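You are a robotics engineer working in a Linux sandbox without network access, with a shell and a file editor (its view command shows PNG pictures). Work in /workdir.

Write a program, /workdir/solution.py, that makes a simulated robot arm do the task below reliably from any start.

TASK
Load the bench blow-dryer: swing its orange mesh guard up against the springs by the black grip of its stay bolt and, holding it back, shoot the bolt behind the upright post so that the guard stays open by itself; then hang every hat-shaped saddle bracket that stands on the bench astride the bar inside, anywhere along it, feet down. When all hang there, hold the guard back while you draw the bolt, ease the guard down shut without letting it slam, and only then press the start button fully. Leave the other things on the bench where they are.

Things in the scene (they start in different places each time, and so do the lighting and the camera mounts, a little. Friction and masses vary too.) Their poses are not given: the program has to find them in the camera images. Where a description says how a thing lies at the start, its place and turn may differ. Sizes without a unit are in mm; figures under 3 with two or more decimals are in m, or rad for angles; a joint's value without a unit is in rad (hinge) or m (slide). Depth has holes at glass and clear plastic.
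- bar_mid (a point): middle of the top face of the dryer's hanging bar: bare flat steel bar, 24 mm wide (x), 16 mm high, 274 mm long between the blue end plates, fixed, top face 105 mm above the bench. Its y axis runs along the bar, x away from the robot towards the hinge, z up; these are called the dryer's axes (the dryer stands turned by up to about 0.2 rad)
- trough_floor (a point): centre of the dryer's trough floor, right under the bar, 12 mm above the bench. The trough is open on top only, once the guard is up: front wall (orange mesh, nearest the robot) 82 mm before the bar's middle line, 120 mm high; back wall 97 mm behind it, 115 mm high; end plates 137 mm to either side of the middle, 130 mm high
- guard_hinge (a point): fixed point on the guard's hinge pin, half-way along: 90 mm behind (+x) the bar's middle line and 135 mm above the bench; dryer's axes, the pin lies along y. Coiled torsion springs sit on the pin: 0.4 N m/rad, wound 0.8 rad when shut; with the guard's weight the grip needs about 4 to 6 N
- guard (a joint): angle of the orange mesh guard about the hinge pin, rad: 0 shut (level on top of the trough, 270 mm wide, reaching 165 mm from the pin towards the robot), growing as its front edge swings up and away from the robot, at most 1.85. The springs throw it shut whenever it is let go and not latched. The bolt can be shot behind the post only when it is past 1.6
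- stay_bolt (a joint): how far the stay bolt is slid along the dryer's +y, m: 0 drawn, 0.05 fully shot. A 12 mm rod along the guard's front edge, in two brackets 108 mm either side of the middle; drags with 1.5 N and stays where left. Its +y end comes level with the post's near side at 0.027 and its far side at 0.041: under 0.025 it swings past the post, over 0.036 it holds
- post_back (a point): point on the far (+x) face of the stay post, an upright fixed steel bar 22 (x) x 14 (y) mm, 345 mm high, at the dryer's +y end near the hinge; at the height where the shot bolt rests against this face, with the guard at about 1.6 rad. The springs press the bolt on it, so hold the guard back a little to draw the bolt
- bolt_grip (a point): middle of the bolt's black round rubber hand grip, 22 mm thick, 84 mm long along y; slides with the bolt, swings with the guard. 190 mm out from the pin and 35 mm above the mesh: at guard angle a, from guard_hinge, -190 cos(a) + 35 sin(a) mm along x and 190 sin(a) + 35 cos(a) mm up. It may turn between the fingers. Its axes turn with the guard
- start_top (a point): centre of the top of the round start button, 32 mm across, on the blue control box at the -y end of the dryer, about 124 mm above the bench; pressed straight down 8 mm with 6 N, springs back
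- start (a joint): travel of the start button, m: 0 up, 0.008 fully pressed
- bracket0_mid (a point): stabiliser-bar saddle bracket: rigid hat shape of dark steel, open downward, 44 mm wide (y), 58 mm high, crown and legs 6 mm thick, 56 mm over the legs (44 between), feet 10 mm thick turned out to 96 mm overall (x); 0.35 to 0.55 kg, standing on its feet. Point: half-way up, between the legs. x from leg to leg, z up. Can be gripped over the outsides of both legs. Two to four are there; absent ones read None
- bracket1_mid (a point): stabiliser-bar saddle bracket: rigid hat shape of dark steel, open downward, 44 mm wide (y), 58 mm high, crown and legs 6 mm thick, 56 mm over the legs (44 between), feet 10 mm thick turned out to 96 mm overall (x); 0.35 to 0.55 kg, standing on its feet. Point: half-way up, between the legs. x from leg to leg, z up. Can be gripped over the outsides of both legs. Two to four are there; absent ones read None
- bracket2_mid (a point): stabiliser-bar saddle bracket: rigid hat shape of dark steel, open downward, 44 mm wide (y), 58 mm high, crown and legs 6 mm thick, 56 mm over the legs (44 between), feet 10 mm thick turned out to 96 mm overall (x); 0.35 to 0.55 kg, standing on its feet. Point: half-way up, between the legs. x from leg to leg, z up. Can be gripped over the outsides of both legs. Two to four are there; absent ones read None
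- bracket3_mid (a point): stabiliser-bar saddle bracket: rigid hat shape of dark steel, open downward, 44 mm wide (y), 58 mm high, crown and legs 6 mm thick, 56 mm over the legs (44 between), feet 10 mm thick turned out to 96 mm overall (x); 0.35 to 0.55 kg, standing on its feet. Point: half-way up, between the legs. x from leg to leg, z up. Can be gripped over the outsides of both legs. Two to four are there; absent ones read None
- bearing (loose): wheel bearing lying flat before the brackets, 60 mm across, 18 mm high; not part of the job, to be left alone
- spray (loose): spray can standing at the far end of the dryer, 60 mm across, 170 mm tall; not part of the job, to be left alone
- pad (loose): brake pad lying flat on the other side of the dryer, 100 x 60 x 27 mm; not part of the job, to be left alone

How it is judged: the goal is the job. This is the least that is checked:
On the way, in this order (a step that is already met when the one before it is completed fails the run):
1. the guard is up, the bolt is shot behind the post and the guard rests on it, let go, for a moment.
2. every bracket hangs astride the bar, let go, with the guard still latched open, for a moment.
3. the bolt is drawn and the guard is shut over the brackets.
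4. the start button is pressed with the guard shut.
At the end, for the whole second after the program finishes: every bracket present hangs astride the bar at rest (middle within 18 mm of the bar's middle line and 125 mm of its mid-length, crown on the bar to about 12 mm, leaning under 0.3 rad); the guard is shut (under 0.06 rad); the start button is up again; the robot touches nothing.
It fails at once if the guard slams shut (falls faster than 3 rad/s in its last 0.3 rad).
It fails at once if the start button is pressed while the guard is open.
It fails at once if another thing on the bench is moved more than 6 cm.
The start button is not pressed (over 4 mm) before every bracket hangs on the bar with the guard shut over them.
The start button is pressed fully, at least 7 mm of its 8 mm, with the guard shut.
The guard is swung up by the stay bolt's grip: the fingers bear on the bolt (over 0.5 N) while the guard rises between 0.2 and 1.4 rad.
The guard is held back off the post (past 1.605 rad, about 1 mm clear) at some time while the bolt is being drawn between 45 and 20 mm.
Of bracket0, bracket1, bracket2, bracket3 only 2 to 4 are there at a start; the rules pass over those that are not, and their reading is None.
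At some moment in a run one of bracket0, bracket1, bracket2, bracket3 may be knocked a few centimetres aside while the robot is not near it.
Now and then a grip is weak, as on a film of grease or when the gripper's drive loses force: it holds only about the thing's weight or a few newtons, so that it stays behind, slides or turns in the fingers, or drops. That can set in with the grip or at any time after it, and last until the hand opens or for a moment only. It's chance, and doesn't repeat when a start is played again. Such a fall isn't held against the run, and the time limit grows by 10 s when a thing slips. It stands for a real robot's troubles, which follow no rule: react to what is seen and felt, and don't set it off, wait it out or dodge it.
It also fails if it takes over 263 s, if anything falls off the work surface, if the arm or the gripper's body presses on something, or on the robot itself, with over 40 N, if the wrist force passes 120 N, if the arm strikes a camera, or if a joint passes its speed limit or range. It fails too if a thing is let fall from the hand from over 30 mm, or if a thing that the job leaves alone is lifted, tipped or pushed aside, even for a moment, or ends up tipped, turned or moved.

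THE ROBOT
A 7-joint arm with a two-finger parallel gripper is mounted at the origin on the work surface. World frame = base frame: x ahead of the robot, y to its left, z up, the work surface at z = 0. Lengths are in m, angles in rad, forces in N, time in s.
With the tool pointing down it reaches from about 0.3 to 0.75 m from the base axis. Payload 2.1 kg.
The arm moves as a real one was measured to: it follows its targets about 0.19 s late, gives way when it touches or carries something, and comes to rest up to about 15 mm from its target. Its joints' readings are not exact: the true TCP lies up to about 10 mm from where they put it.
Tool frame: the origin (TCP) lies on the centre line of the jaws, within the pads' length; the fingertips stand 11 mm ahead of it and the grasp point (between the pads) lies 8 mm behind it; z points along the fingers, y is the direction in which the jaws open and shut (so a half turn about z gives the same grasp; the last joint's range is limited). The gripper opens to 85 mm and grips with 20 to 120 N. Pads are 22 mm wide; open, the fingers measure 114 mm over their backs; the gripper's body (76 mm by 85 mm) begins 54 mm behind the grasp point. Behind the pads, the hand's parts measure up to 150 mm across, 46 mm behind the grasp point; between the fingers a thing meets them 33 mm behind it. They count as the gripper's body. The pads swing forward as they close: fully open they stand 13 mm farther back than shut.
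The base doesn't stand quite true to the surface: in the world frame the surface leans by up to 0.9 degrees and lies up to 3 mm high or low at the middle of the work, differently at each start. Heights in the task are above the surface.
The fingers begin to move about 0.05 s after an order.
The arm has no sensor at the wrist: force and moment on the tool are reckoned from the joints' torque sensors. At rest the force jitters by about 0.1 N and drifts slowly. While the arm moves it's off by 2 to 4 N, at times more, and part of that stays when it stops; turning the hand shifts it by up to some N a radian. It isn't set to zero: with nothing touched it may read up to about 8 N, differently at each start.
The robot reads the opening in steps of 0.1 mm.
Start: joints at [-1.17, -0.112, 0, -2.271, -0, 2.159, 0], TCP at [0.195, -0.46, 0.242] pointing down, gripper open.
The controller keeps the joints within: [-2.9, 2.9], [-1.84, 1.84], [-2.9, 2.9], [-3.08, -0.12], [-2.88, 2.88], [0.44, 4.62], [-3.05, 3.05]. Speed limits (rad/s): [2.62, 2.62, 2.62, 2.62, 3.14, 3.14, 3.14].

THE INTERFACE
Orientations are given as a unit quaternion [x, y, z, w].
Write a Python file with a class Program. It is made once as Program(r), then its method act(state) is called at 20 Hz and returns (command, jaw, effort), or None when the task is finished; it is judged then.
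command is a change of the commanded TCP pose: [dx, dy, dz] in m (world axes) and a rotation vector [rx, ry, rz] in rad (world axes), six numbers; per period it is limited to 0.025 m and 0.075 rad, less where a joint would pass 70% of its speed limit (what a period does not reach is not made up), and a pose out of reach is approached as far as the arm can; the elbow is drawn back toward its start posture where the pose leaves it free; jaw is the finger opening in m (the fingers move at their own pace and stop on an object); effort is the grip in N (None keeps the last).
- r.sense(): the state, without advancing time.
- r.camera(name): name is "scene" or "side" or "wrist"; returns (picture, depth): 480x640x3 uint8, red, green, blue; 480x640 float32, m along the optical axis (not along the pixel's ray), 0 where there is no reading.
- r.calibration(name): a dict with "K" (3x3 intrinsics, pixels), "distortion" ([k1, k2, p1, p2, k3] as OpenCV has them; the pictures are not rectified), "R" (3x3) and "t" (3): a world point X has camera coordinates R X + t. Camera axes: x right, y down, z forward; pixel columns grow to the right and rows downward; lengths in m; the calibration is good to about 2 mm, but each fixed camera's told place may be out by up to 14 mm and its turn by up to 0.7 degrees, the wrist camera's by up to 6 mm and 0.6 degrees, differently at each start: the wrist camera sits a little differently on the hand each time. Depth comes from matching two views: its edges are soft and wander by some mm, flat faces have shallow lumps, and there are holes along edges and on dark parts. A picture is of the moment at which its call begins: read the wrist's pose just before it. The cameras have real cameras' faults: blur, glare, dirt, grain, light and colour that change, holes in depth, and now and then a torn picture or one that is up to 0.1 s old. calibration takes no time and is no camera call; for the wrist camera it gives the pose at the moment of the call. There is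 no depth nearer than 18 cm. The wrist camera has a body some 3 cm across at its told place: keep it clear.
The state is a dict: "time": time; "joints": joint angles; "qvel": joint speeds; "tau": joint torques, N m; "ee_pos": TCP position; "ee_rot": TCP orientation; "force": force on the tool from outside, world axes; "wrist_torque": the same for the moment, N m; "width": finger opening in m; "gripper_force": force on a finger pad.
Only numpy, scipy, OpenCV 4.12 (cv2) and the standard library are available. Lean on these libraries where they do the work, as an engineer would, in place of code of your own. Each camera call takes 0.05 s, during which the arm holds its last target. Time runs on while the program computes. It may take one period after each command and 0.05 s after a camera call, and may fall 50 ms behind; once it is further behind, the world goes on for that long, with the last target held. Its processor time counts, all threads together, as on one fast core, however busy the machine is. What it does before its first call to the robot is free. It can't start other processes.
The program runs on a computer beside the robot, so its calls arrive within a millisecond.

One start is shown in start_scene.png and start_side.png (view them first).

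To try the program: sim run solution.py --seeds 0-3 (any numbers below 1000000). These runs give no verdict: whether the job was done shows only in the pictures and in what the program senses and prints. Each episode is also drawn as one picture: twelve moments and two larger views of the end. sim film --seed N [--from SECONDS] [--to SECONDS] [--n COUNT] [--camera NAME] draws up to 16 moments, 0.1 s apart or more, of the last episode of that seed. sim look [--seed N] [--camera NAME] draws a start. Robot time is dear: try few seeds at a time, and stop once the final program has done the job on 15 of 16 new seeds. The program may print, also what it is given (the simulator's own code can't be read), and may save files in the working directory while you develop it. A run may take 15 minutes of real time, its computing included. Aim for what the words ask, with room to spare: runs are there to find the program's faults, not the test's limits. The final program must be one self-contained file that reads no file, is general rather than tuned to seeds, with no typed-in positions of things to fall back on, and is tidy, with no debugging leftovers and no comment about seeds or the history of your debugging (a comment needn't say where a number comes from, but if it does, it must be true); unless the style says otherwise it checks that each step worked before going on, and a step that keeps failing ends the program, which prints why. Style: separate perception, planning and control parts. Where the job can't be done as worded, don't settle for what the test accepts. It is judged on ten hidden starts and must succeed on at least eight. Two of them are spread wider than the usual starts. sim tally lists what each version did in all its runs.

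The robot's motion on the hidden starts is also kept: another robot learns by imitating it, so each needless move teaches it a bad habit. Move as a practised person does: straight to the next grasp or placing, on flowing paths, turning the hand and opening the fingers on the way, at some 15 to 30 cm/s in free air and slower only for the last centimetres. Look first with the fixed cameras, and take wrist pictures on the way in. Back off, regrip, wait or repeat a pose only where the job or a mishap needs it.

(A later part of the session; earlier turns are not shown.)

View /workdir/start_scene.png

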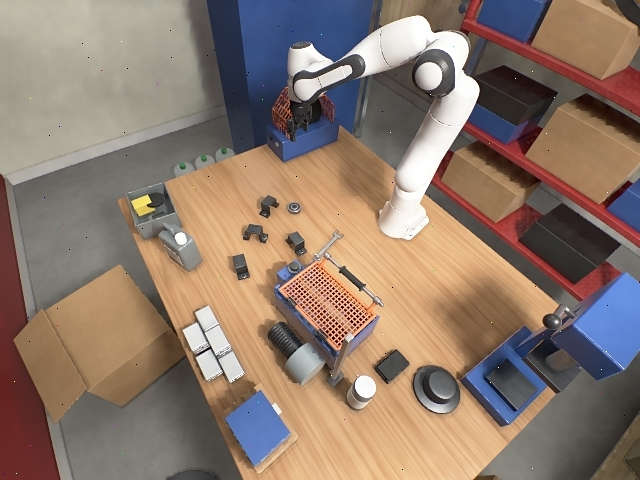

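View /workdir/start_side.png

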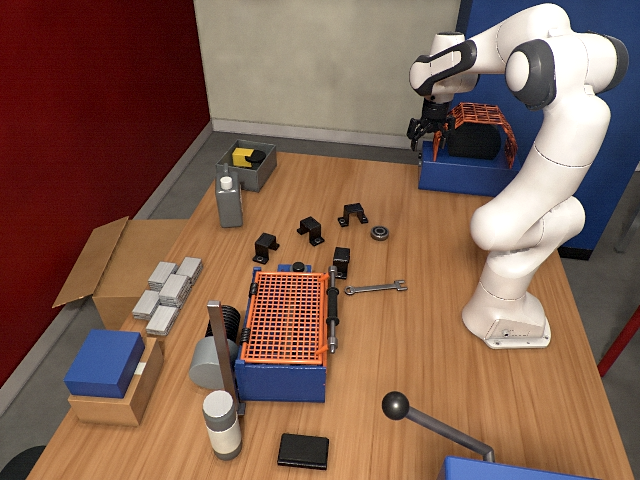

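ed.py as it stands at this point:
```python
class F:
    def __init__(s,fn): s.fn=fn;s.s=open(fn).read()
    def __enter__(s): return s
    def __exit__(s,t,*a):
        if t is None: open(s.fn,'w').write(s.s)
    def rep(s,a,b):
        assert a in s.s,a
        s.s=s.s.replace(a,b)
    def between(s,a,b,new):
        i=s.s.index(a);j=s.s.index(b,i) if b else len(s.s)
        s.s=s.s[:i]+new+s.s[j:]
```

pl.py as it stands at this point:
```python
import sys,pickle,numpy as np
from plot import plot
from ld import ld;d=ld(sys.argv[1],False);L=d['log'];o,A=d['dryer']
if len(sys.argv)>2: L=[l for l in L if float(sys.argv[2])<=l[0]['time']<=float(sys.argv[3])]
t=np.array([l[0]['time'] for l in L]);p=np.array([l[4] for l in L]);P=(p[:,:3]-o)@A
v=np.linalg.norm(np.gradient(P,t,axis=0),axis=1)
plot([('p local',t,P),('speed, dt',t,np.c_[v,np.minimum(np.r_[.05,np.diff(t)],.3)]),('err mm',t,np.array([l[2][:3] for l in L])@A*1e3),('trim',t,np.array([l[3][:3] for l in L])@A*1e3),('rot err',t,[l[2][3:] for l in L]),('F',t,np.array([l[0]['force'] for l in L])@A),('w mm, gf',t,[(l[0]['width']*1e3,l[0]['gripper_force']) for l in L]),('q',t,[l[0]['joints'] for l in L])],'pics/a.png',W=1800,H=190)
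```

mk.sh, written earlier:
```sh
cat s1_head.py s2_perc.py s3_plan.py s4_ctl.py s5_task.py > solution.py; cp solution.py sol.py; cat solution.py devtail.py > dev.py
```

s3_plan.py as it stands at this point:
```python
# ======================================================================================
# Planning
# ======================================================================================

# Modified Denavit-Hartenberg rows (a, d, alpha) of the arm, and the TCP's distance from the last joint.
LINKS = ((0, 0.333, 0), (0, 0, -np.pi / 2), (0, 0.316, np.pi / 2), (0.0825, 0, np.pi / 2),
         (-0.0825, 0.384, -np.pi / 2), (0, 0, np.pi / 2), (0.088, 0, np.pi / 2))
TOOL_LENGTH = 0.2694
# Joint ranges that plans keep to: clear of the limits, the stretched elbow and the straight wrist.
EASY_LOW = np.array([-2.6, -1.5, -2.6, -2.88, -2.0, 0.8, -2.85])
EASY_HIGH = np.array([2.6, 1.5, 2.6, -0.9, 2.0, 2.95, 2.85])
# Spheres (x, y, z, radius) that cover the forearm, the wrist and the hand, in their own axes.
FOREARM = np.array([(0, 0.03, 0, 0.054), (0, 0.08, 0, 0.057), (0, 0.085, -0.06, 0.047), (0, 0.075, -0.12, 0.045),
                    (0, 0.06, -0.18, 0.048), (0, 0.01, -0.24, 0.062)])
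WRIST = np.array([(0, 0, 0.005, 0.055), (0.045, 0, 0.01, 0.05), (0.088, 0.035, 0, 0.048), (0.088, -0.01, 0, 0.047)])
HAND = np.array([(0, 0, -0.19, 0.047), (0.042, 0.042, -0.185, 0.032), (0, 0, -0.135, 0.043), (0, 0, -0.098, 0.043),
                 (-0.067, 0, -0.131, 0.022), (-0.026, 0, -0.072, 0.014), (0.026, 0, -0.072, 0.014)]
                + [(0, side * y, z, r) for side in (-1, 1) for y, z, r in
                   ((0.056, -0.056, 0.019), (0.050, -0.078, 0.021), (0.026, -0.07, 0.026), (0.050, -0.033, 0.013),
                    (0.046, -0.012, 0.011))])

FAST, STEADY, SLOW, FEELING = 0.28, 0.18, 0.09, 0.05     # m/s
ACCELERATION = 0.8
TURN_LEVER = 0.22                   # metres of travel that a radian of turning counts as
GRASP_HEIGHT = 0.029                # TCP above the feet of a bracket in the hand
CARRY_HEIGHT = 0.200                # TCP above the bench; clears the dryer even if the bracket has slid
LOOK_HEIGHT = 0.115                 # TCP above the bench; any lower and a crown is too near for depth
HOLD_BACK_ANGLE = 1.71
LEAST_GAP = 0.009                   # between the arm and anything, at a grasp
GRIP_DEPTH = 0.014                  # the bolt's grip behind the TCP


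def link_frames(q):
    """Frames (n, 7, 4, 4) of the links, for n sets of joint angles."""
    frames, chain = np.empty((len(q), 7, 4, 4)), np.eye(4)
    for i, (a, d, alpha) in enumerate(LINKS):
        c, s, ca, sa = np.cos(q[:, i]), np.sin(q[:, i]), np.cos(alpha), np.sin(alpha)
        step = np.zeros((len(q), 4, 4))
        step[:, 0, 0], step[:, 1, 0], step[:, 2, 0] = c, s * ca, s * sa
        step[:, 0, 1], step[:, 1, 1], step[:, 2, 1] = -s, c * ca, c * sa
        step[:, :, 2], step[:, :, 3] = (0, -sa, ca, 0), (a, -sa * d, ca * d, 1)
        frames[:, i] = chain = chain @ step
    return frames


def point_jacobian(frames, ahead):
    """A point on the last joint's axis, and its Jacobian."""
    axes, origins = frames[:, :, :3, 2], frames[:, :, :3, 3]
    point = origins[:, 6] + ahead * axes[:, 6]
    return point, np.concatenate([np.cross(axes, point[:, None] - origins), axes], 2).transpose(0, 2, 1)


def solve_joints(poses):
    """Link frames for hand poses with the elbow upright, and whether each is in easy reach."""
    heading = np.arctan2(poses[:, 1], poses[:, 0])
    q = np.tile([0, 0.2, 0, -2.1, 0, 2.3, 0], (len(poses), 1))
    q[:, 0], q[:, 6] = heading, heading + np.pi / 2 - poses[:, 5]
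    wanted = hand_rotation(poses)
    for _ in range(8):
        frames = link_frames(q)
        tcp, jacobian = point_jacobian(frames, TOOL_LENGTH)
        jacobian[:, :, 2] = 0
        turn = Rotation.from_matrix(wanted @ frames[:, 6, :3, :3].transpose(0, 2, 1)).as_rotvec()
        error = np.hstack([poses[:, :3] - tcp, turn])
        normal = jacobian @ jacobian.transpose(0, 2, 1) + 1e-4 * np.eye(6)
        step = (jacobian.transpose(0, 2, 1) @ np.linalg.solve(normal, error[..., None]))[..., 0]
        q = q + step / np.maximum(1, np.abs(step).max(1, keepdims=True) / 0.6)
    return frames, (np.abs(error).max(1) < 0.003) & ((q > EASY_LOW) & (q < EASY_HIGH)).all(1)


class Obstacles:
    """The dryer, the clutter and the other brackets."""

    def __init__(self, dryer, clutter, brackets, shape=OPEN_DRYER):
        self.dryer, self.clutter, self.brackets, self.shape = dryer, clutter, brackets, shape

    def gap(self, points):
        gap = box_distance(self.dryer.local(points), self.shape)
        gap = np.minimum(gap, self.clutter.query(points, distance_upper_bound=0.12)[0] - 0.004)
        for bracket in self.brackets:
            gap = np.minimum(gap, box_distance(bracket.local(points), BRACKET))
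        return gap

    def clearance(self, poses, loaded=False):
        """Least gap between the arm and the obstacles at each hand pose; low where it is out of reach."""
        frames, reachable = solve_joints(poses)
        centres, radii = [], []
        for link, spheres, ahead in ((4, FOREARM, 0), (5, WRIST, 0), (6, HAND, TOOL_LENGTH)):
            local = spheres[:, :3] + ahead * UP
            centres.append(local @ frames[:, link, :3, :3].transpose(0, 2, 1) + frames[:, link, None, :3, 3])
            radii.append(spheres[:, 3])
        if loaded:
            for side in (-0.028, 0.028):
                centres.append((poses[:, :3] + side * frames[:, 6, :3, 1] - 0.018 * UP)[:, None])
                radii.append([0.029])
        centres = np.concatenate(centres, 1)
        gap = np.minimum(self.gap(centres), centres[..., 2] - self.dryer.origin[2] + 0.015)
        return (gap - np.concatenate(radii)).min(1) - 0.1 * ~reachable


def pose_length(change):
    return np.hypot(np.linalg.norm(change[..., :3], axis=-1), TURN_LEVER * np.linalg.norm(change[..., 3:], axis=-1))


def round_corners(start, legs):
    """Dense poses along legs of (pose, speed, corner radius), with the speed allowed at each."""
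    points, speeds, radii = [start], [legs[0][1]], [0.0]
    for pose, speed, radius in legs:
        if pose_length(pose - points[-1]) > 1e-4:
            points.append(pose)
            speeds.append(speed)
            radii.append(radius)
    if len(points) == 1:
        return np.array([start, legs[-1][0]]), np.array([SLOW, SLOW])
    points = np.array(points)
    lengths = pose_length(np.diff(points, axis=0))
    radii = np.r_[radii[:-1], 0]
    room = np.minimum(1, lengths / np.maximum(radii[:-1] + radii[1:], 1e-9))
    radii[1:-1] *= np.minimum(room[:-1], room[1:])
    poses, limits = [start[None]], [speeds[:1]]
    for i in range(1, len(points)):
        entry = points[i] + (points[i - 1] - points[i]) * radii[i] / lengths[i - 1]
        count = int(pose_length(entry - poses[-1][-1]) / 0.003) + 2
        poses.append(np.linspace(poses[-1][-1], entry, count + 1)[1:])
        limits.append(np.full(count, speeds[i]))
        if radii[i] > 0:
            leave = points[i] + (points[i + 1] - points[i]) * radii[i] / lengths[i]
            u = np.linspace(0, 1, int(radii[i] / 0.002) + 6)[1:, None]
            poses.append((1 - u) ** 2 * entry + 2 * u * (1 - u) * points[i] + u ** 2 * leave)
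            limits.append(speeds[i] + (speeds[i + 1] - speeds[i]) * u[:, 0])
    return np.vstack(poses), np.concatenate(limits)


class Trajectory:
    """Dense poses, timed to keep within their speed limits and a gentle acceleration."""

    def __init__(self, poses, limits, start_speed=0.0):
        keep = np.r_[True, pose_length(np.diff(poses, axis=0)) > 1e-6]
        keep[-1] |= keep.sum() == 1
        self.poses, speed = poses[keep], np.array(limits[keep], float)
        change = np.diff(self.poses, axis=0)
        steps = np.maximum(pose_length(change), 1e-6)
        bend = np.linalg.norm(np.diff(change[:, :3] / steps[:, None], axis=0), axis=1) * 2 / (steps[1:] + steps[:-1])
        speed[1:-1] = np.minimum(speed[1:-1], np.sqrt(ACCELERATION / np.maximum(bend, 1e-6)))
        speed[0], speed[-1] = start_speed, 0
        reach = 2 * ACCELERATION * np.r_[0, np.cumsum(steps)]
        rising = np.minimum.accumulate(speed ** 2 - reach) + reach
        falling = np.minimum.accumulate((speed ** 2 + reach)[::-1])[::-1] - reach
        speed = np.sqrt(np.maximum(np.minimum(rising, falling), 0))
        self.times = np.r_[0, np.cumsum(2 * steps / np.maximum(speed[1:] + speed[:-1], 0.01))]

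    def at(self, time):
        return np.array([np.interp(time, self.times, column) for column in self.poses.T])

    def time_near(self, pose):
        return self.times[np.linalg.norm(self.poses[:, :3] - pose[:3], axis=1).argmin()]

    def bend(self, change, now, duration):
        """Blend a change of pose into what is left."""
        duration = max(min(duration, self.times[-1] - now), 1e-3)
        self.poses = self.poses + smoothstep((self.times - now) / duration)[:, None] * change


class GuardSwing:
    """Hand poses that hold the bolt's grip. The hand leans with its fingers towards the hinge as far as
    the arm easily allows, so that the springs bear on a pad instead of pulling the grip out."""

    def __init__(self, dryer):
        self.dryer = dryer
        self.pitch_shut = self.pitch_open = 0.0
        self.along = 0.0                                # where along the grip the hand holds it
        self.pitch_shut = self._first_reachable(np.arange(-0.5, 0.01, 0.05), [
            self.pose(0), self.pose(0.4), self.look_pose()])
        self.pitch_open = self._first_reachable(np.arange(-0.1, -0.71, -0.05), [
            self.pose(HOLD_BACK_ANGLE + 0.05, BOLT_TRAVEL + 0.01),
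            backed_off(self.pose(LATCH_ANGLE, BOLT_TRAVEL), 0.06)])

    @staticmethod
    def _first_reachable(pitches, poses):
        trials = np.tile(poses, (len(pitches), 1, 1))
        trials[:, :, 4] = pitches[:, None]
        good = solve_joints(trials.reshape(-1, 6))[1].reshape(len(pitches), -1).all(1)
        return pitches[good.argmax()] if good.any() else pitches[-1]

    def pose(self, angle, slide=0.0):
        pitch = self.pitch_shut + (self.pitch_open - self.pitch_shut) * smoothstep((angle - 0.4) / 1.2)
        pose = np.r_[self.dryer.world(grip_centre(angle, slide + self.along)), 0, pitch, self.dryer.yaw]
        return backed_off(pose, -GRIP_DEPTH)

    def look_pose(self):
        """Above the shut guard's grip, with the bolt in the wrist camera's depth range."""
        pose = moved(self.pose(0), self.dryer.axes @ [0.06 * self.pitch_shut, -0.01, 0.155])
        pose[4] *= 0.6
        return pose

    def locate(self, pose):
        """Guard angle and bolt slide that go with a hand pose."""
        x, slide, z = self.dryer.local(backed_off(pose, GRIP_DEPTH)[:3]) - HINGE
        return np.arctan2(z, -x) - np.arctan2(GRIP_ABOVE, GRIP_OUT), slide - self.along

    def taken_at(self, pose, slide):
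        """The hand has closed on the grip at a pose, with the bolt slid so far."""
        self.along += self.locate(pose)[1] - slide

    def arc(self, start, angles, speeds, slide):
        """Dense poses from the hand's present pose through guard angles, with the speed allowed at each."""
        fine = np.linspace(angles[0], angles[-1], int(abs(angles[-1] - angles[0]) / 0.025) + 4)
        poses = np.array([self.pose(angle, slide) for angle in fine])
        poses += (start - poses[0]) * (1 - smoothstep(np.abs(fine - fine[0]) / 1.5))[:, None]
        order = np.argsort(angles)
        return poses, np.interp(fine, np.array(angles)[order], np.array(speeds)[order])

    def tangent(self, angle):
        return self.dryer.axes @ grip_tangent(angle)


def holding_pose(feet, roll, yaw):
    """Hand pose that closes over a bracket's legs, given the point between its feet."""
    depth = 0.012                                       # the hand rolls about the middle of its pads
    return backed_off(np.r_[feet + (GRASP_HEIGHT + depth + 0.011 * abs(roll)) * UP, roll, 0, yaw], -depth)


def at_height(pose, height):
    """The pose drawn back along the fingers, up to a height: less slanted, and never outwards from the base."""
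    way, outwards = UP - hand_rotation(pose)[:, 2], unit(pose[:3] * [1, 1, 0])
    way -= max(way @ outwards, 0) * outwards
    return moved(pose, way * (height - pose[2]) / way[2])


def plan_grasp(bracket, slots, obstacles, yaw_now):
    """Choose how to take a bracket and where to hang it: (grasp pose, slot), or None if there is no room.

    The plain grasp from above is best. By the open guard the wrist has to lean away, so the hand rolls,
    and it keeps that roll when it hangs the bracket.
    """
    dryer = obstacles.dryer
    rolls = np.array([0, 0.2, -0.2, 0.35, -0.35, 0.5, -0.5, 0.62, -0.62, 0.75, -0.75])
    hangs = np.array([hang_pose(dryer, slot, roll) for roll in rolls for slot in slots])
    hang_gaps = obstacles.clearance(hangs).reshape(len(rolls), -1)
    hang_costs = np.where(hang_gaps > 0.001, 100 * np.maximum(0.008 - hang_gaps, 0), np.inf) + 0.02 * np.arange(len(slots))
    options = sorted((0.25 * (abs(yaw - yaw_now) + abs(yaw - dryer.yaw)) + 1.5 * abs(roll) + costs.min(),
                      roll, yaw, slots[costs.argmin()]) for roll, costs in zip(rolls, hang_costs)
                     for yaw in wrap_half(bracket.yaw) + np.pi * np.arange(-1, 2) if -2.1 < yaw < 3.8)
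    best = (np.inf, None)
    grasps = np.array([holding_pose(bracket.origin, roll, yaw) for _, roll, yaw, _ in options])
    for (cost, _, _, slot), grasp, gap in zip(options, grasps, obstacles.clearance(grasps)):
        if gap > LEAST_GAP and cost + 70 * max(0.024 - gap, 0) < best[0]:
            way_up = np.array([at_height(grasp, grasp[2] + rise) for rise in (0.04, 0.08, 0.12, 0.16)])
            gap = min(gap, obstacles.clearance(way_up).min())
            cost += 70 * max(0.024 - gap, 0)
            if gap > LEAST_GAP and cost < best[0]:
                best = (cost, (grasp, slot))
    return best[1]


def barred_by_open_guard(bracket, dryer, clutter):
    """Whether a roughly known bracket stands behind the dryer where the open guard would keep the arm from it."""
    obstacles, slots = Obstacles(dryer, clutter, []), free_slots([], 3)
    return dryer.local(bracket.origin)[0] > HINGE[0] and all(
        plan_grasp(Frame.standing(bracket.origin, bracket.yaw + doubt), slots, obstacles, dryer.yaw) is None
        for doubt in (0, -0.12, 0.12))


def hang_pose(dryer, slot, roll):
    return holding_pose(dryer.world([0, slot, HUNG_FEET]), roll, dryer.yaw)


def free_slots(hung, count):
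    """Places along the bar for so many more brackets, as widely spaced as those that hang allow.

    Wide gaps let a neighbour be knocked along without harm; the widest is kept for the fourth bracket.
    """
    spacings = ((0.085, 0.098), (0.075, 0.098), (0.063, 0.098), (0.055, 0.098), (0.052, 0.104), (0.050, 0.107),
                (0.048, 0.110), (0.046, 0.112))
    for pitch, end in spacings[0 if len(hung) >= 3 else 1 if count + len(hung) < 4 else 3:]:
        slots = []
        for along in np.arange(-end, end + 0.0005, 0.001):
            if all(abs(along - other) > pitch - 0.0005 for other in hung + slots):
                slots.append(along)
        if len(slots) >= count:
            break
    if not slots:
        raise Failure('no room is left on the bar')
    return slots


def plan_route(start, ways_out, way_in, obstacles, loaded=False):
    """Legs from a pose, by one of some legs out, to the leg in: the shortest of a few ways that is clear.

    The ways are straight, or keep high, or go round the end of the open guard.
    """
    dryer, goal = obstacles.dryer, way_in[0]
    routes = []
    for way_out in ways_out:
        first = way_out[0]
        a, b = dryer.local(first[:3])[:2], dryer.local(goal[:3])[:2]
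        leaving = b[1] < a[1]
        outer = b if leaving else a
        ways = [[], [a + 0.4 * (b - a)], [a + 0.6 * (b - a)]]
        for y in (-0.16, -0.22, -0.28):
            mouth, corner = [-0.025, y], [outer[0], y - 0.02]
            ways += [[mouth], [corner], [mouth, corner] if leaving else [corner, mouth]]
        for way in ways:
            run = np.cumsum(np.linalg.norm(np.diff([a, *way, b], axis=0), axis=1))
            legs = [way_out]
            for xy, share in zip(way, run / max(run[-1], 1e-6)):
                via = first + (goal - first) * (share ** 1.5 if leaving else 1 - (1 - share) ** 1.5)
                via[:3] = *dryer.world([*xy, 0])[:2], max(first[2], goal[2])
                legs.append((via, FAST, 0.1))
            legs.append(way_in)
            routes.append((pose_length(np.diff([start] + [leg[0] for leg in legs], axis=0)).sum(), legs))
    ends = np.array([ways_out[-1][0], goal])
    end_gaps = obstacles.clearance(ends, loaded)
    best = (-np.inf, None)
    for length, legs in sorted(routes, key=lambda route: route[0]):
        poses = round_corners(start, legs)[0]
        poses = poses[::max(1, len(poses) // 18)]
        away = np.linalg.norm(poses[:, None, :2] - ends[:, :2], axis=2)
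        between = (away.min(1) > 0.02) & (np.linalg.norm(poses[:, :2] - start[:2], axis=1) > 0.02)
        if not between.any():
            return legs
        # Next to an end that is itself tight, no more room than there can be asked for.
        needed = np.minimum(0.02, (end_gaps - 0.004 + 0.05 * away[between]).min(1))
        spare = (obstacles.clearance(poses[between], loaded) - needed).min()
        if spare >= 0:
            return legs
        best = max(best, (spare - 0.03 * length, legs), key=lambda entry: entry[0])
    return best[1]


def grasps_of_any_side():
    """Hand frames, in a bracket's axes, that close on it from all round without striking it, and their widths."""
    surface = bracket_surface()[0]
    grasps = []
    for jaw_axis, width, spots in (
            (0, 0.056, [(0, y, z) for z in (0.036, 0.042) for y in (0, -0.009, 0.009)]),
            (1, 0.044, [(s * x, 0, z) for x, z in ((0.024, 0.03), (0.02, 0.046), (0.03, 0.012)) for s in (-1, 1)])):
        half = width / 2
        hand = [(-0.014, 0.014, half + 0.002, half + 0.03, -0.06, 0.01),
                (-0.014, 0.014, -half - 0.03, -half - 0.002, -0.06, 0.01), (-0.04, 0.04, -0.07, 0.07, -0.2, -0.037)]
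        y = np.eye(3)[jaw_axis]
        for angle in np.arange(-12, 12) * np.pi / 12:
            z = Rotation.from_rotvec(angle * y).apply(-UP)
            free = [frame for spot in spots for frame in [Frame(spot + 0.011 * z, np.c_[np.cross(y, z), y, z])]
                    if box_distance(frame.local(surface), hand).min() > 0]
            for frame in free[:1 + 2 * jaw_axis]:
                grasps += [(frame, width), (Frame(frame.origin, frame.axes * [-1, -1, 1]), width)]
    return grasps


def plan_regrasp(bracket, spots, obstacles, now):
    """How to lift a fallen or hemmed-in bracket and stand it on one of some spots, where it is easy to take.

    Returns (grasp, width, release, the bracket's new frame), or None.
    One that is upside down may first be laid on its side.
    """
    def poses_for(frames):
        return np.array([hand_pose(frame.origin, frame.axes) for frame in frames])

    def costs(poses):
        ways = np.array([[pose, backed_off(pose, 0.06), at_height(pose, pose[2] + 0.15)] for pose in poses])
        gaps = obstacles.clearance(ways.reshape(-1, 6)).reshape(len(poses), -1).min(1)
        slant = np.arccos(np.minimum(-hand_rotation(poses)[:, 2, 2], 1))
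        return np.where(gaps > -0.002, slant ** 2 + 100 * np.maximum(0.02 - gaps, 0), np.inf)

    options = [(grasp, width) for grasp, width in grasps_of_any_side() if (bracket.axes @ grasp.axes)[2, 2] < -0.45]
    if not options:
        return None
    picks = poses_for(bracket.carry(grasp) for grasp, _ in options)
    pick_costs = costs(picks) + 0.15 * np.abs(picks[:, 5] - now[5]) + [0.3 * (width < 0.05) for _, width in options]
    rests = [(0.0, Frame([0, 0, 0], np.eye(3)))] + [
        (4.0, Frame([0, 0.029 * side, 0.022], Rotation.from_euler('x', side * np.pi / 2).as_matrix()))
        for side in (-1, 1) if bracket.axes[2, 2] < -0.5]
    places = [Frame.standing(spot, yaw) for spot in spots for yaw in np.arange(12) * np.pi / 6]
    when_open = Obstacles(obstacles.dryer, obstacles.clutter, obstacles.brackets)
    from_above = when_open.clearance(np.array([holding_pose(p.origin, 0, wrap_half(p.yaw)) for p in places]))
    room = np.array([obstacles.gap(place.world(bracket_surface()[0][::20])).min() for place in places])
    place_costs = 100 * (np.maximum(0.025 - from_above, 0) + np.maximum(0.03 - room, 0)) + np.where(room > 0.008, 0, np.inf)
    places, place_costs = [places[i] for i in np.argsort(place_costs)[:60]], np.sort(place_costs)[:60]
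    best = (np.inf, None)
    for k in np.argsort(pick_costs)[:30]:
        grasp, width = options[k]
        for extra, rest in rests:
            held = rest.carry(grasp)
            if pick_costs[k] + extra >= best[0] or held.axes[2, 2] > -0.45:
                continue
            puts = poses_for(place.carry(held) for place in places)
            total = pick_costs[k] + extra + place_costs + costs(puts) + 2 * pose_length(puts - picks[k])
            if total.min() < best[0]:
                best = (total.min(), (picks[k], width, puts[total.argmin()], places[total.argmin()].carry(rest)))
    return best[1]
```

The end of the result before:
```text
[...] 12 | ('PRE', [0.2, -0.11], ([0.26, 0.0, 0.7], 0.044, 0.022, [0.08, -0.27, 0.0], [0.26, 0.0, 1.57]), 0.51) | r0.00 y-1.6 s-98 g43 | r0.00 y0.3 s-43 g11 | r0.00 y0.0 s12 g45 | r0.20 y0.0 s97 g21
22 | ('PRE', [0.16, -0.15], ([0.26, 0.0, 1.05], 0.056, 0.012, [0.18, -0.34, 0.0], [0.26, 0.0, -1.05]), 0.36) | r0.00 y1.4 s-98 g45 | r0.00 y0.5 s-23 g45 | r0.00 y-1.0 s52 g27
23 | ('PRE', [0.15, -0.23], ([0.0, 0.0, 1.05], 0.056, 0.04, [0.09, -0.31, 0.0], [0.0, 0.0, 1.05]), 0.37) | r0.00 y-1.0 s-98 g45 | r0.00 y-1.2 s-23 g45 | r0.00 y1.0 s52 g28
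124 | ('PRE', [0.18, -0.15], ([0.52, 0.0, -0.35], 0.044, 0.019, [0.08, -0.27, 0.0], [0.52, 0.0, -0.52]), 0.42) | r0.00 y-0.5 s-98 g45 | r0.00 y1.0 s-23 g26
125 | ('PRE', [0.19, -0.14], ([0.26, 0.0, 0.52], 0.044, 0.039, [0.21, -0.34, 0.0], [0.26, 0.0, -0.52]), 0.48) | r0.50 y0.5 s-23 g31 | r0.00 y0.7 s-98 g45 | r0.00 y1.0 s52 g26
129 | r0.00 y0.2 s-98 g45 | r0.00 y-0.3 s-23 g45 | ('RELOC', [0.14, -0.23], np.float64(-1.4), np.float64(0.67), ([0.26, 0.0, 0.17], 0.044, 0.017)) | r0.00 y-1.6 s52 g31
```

```bash
cd /workdir && python3 - <<'E'
from ed import F
with F('s3_plan.py') as f:
    f.rep("(1, 0.044, [(s * x, 0, z) for x, z in ((0.024, 0.03), (0.02, 0.046), (0.03, 0.012)) for s in (-1, 1)])):","(1, 0.044, [(0, 0, 0.05)] + [(s * x, 0, z) for x, z in ((0.024, 0.03), (0.02, 0.046), (0.03, 0.012))\n                                         for s in (-1, 1)])):")
    f.rep('''    pick_costs = costs(picks) + 0.15 * np.abs(picks[:, 5] - now[5]) + [0.3 * (width < 0.05) for _, width in options]
''','''    off_centre = np.linalg.norm(picks[:, :2] - bracket.world([0, 0, BRACKET_HEIGHT / 2])[:2], axis=1)
    pick_costs = (costs(picks) + 0.15 * np.abs(picks[:, 5] - now[5]) + 8 * off_centre
                  + [0.25 * (width < 0.05) for _, width in options])
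''')
E
sh mk.sh; python3 pg.py | grep -E "PRE|RELOC" | cut -c1-220;  sim run dev.py --seeds 12,0,112,122
```

```text
6 | r0.00 y-1.2 s-98 g45 | r0.00 y1.6 s-23 g45 | ('RELOC', [0.07, -0.28], np.float64(-1.4), np.float64(0.6), ([0.0, 0.0, 0.17], 0.044, 0.028)) | r0.00 y1.6 s52 g45
9 | ('PRE', [0.15, -0.18], ([0.26, 0.0, 1.22], 0.056, 0.018, [0.01, -0.32, 0.0], [0.26, 0.0, 1.57]), 0.67) | r0.00 y-1.0 s-98 g45 | r0.00 y1.4 s-43 g44 | r0.00 y1.2 s12 g27 | r0.00 y-1.6 s97 g34
12 | ('PRE', [0.2, -0.11], ([0.26, 0.0, 0.7], 0.044, 0.022, [0.08, -0.27, 0.0], [0.26, 0.0, 1.57]), 0.54) | r0.00 y-1.6 s-98 g43 | r0.00 y0.3 s-43 g11 | r0.00 y0.0 s12 g45 | r0.20 y0.0 s97 g21
22 | ('PRE', [0.16, -0.15], ([0.26, 0.0, 1.05], 0.056, 0.012, [0.18, -0.34, 0.0], [0.26, 0.0, -1.05]), 0.36) | r0.00 y1.4 s-98 g45 | r0.00 y0.5 s-23 g45 | r0.00 y-1.0 s52 g27
23 | ('PRE', [0.15, -0.23], ([0.0, 0.0, 1.05], 0.056, 0.04, [0.09, -0.31, 0.0], [0.0, 0.0, 1.05]), 0.37) | r0.00 y-1.0 s-98 g45 | r0.00 y-1.2 s-23 g45 | r0.00 y1.0 s52 g28
124 | ('PRE', [0.18, -0.15], ([0.52, 0.0, -0.35], 0.044, 0.019, [0.08, -0.27, 0.0], [0.52, 0.0, -0.52]), 0.5) | r0.00 y-0.5 s-98 g45 | r0.00 y1.0 s-23 g26
125 | ('PRE', [0.19, -0.14], ([0.26, 0.0, 0.52], 0.044, 0.039, [0.21, -0.34, 0.0], [0.26, 0.0, -0.52]), 0.72) | r0.50 y0.5 s-23 g31 | r0.00 y0.7 s-98 g45 | r0.00 y1.0 s52 g26
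129 | r0.00 y0.2 s-98 g45 | r0.00 y-0.3 s-23 g45 | ('RELOC', [0.14, -0.23], np.float64(-1.4), np.float64(0.67), ([0.26, 0.0, 0.17], 0.044, 0.017)) | r0.00 y-1.6 s52 g31
seed 12: ran (55.06 s, 0.21 s of it while the program computed)
  peaks (forces smoothed over 0.04 s; joint_speed as a share of its limit): {'wrist_N': 23.43, 'joint_speed': 0.35}
  printed:
    log 35
      0.1 s  found the dryer and 4 brackets
      4.9 s  holding the bolt, slid by 10 mm
       slide True (np.float64(1.711779872393149), np.float64(0.04968286456462588))
      9.1 s  the guard rests on the post at 1.58 rad
       grasp [ 0.128 -0.388  0.034] [ 0.    0.   -1.21] -0.098
       landed True [ 2.3  2.2 -2.6]
     16.8 s  bracket 1 hangs on the bar
       grasp [-0.004 -0.481  0.031] [ 0.  0. -1.] -0.042999999999999955
       landed True [ 1.9  2.4 -2.2]
     24.6 s  bracket 2 hangs on the bar
       grasp [ 0.17  -0.546  0.032] [0.   0.   0.07] 0.012000000000000094
       landed True [ 2.6  3.2 -3.7]
     32.9 s  bracket 3 hangs on the bar
       grasp [ 0.031 -0.736  0.035] [0.  0.  0.7] 0.09700000000000017
       landed True [ 2.3  3.1 -1.8]
     42.8 s  bracket 4 hangs on the bar
       slide True (np.float64(1.6765725695598936), np.float64(-0.0012591468334257113))
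     47.3 s  the bolt is drawn
     50.4 s  the guard is down at -0.01 rad
       gaps [np.float64(0.0037464476638947586)]
       button [-0.01   -0.1771  0.1248]
     53.0 s  pressed the start button by 7 mm
     53.8 s  done, with 4 brackets hung
seed 0: ran (62.34 s, 0.94 s of it while the program computed)
  peaks (forces smoothed over 0.04 s; joint_speed as a share of its limit): {'wrist_N': 22.02, 'joint_speed': 0.45}
  printed:
    log 34
      0.1 s  found the dryer and 3 brackets
      0.1 s  a bracket would be out of reach behind the open guard: moving it first
       regrasp [ 0.206 -0.156  0.007] [[0.72, 0.7, 0.0], [-0.7, 0.72, 0.0], [0.0, 0.0, 1.0]] [array([ 0.703, -0.153,  0.032,  0.   ,  0.   , -0.771]), np.float64(0.056), array([ 0.703, -0.303,  0.032,  0.   ,  0.   ,  1.047])]
     13.8 s  holding the bolt, slid by 2 mm
       slide True (np.float64(1.7055065357383887), np.float64(0.04904717515376915))
     17.9 s  the guard rests on the post at 1.58 rad
       grasp [ 0.095 -0.229  0.036] [0.5 0.  0.7] -0.022999999999999937
       landed True [ 3.8  0.9 -0.7]
     25.2 s  bracket 1 hangs on the bar
       grasp [-0.124 -0.354  0.028] [0.   0.   0.61] -0.098
       landed True [ 3.1  1.7 -3.9]
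     32.1 s  bracket 2 hangs on the bar
     34.8 s  a bracket is hemmed in: moving it into the open
       regrasp [ 0.22  -0.285  0.   ] [[0.5, -0.87, 0.0], [0.87, 0.5, 0.0], [0.0, 0.0, 1.0]] [array([ 0.688, -0.319,  0.026,  0.524,  0.   , -0.518]), np.float64(0.044), array([ 0.582, -0.425,  0.026,  0.524,  0.   , -0.524])]
       grasp [ 0.14  -0.412  0.028] [0.   0.   1.03] 0.05200000000000013
       landed True [ 3.4  2.6 -0.9]
     50.1 s  bracket 3 hangs on the bar
       slide True (np.float64(1.676919340653058), np.float64(-0.0013710293638825046))
     54.7 s  the bolt is drawn
     57.6 s  the guard is down at -0.01 rad
       gaps [np.float64(0.0004712288456606706)]
       button [-0.011  -0.1773  0.1209]
     60.3 s  pressed the start button by 10 mm
     61.0 s  done, with 3 brackets hung
seed 112: ran (59.34 s, 0.49 s of it while the program computed)
  peaks (forces smoothed over 0.04 s; joint_speed as a share of its limit): {'wrist_N': 20.7, 'joint_speed': 0.4}
  printed:
    log 33
      0.0 s  found the dryer and 4 brackets
      0.0 s  a bracket would be out of reach behind the open guard: moving it first
       regrasp [ 0.199 -0.113  0.006] [[0.98, 0.2, 0.0], [-0.2, 0.98, 0.0], [0.0, 0.0, 1.0]] [array([ 0.681, -0.099,  0.031,  0.   ,  0.   , -0.202]), np.float64(0.056), array([ 0.539, -0.24 ,  0.031,  0.   ,  0.   ,  0.524])]
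     13.9 s  holding the bolt, slid by 13 mm
       slide True (np.float64(1.7151491378570567), np.float64(0.047469386114301404))
     17.9 s  the guard rests on the post at 1.58 rad
       grasp [ 0.072 -0.292  0.028] [0.   0.   0.55] -0.098
       landed True [ 3.7  1.9 -2. ]
     24.8 s  bracket 1 hangs on the bar
       grasp [-0.037 -0.344  0.029] [ 0.    0.   -1.61] -0.042999999999999955
       landed True [ 3.4  2.1 -4.3]
     31.9 s  bracket 2 hangs on the bar
       grasp [ 0.189 -0.319  0.03 ] [0.   0.   0.46] 0.012000000000000094
       landed True [ 3.8  3.  -6.2]
     39.3 s  bracket 3 hangs on the bar
       grasp [ 0.05  -0.461  0.033] [ 0.    0.   -0.07] 0.09700000000000017
       landed True [ 3.2  3.  -2.7]
     47.2 s  bracket 4 hangs on the bar
       slide True (np.float64(1.6753765137471783), np.float64(-0.0016978245186554945))
     51.8 s  the bolt is drawn
     54.7 s  the guard is down at -0.01 rad
       gaps [np.float64(-0.00040254968711575523)]
       button [-0.0132 -0.1784  0.125 ]
     57.3 s  pressed the start button by 7 mm
     58.0 s  done, with 4 brackets hung
seed 122: ran (55.58 s, 0.38 s of it while the program computed)
  peaks (forces smoothed over 0.04 s; joint_speed as a share of its limit): {'wrist_N': 22.34, 'joint_speed': 0.44}
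  printed:
    log 32
      0.0 s  found the dryer and 3 brackets
      0.0 s  a bracket would be out of reach behind the open guard: moving it first
       regrasp [ 0.156 -0.158  0.006] [[0.52, -0.85, 0.0], [0.85, 0.52, 0.0], [0.0, 0.0, 1.0]] [array([ 0.684, -0.061,  0.032,  0.262,  0.   ,  1.025]), np.float64(0.056), array([ 0.673, -0.261,  0.031,  0.262,  0.   , -1.047])]
     15.6 s  holding the bolt, slid by 15 mm
       slide True (np.float64(1.7016038374272098), np.float64(0.048277925102646044))
     19.7 s  the guard rests on the post at 1.58 rad
       grasp [ 0.005 -0.349  0.029] [0.   0.   1.42] -0.098
       landed True [ 3.1  2.2 -3.9]
     27.5 s  bracket 1 hangs on the bar
       grasp [ 0.177 -0.36   0.032] [ 0.    0.   -1.06] -0.022999999999999937
       landed True [ 2.9  2.3 -3.5]
     34.9 s  bracket 2 hangs on the bar
       grasp [ 0.101 -0.425  0.033] [0.   0.   0.51] 0.05200000000000013
       landed True [ 2.8  2.8 -2.3]
     43.2 s  bracket 3 hangs on the bar
       slide True (np.float64(1.6738383283787317), np.float64(-0.0019033471717441082))
     47.9 s  the bolt is drawn
     50.8 s  the guard is down at -0.01 rad
       gaps [np.float64(0.0005355051627498331)]
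       button [-0.0098 -0.1804  0.1257]
     53.5 s  pressed the start button by 7 mm
     54.3 s  done, with 3 brackets hung
seed 0 drawn, picture: /workdir/pics/film_70_0.png
seed 12 drawn, picture: /workdir/pics/film_70_12.png
seed 112 drawn, picture: /workdir/pics/film_70_112.png
seed 122 drawn, picture: /workdir/pics/film_70_122.png
4 run
```

View /workdir/pics/film_70_122.png

```bash
cd /workdir && python3 pl.py 32 0 28
```

View /workdir/pics/a.png

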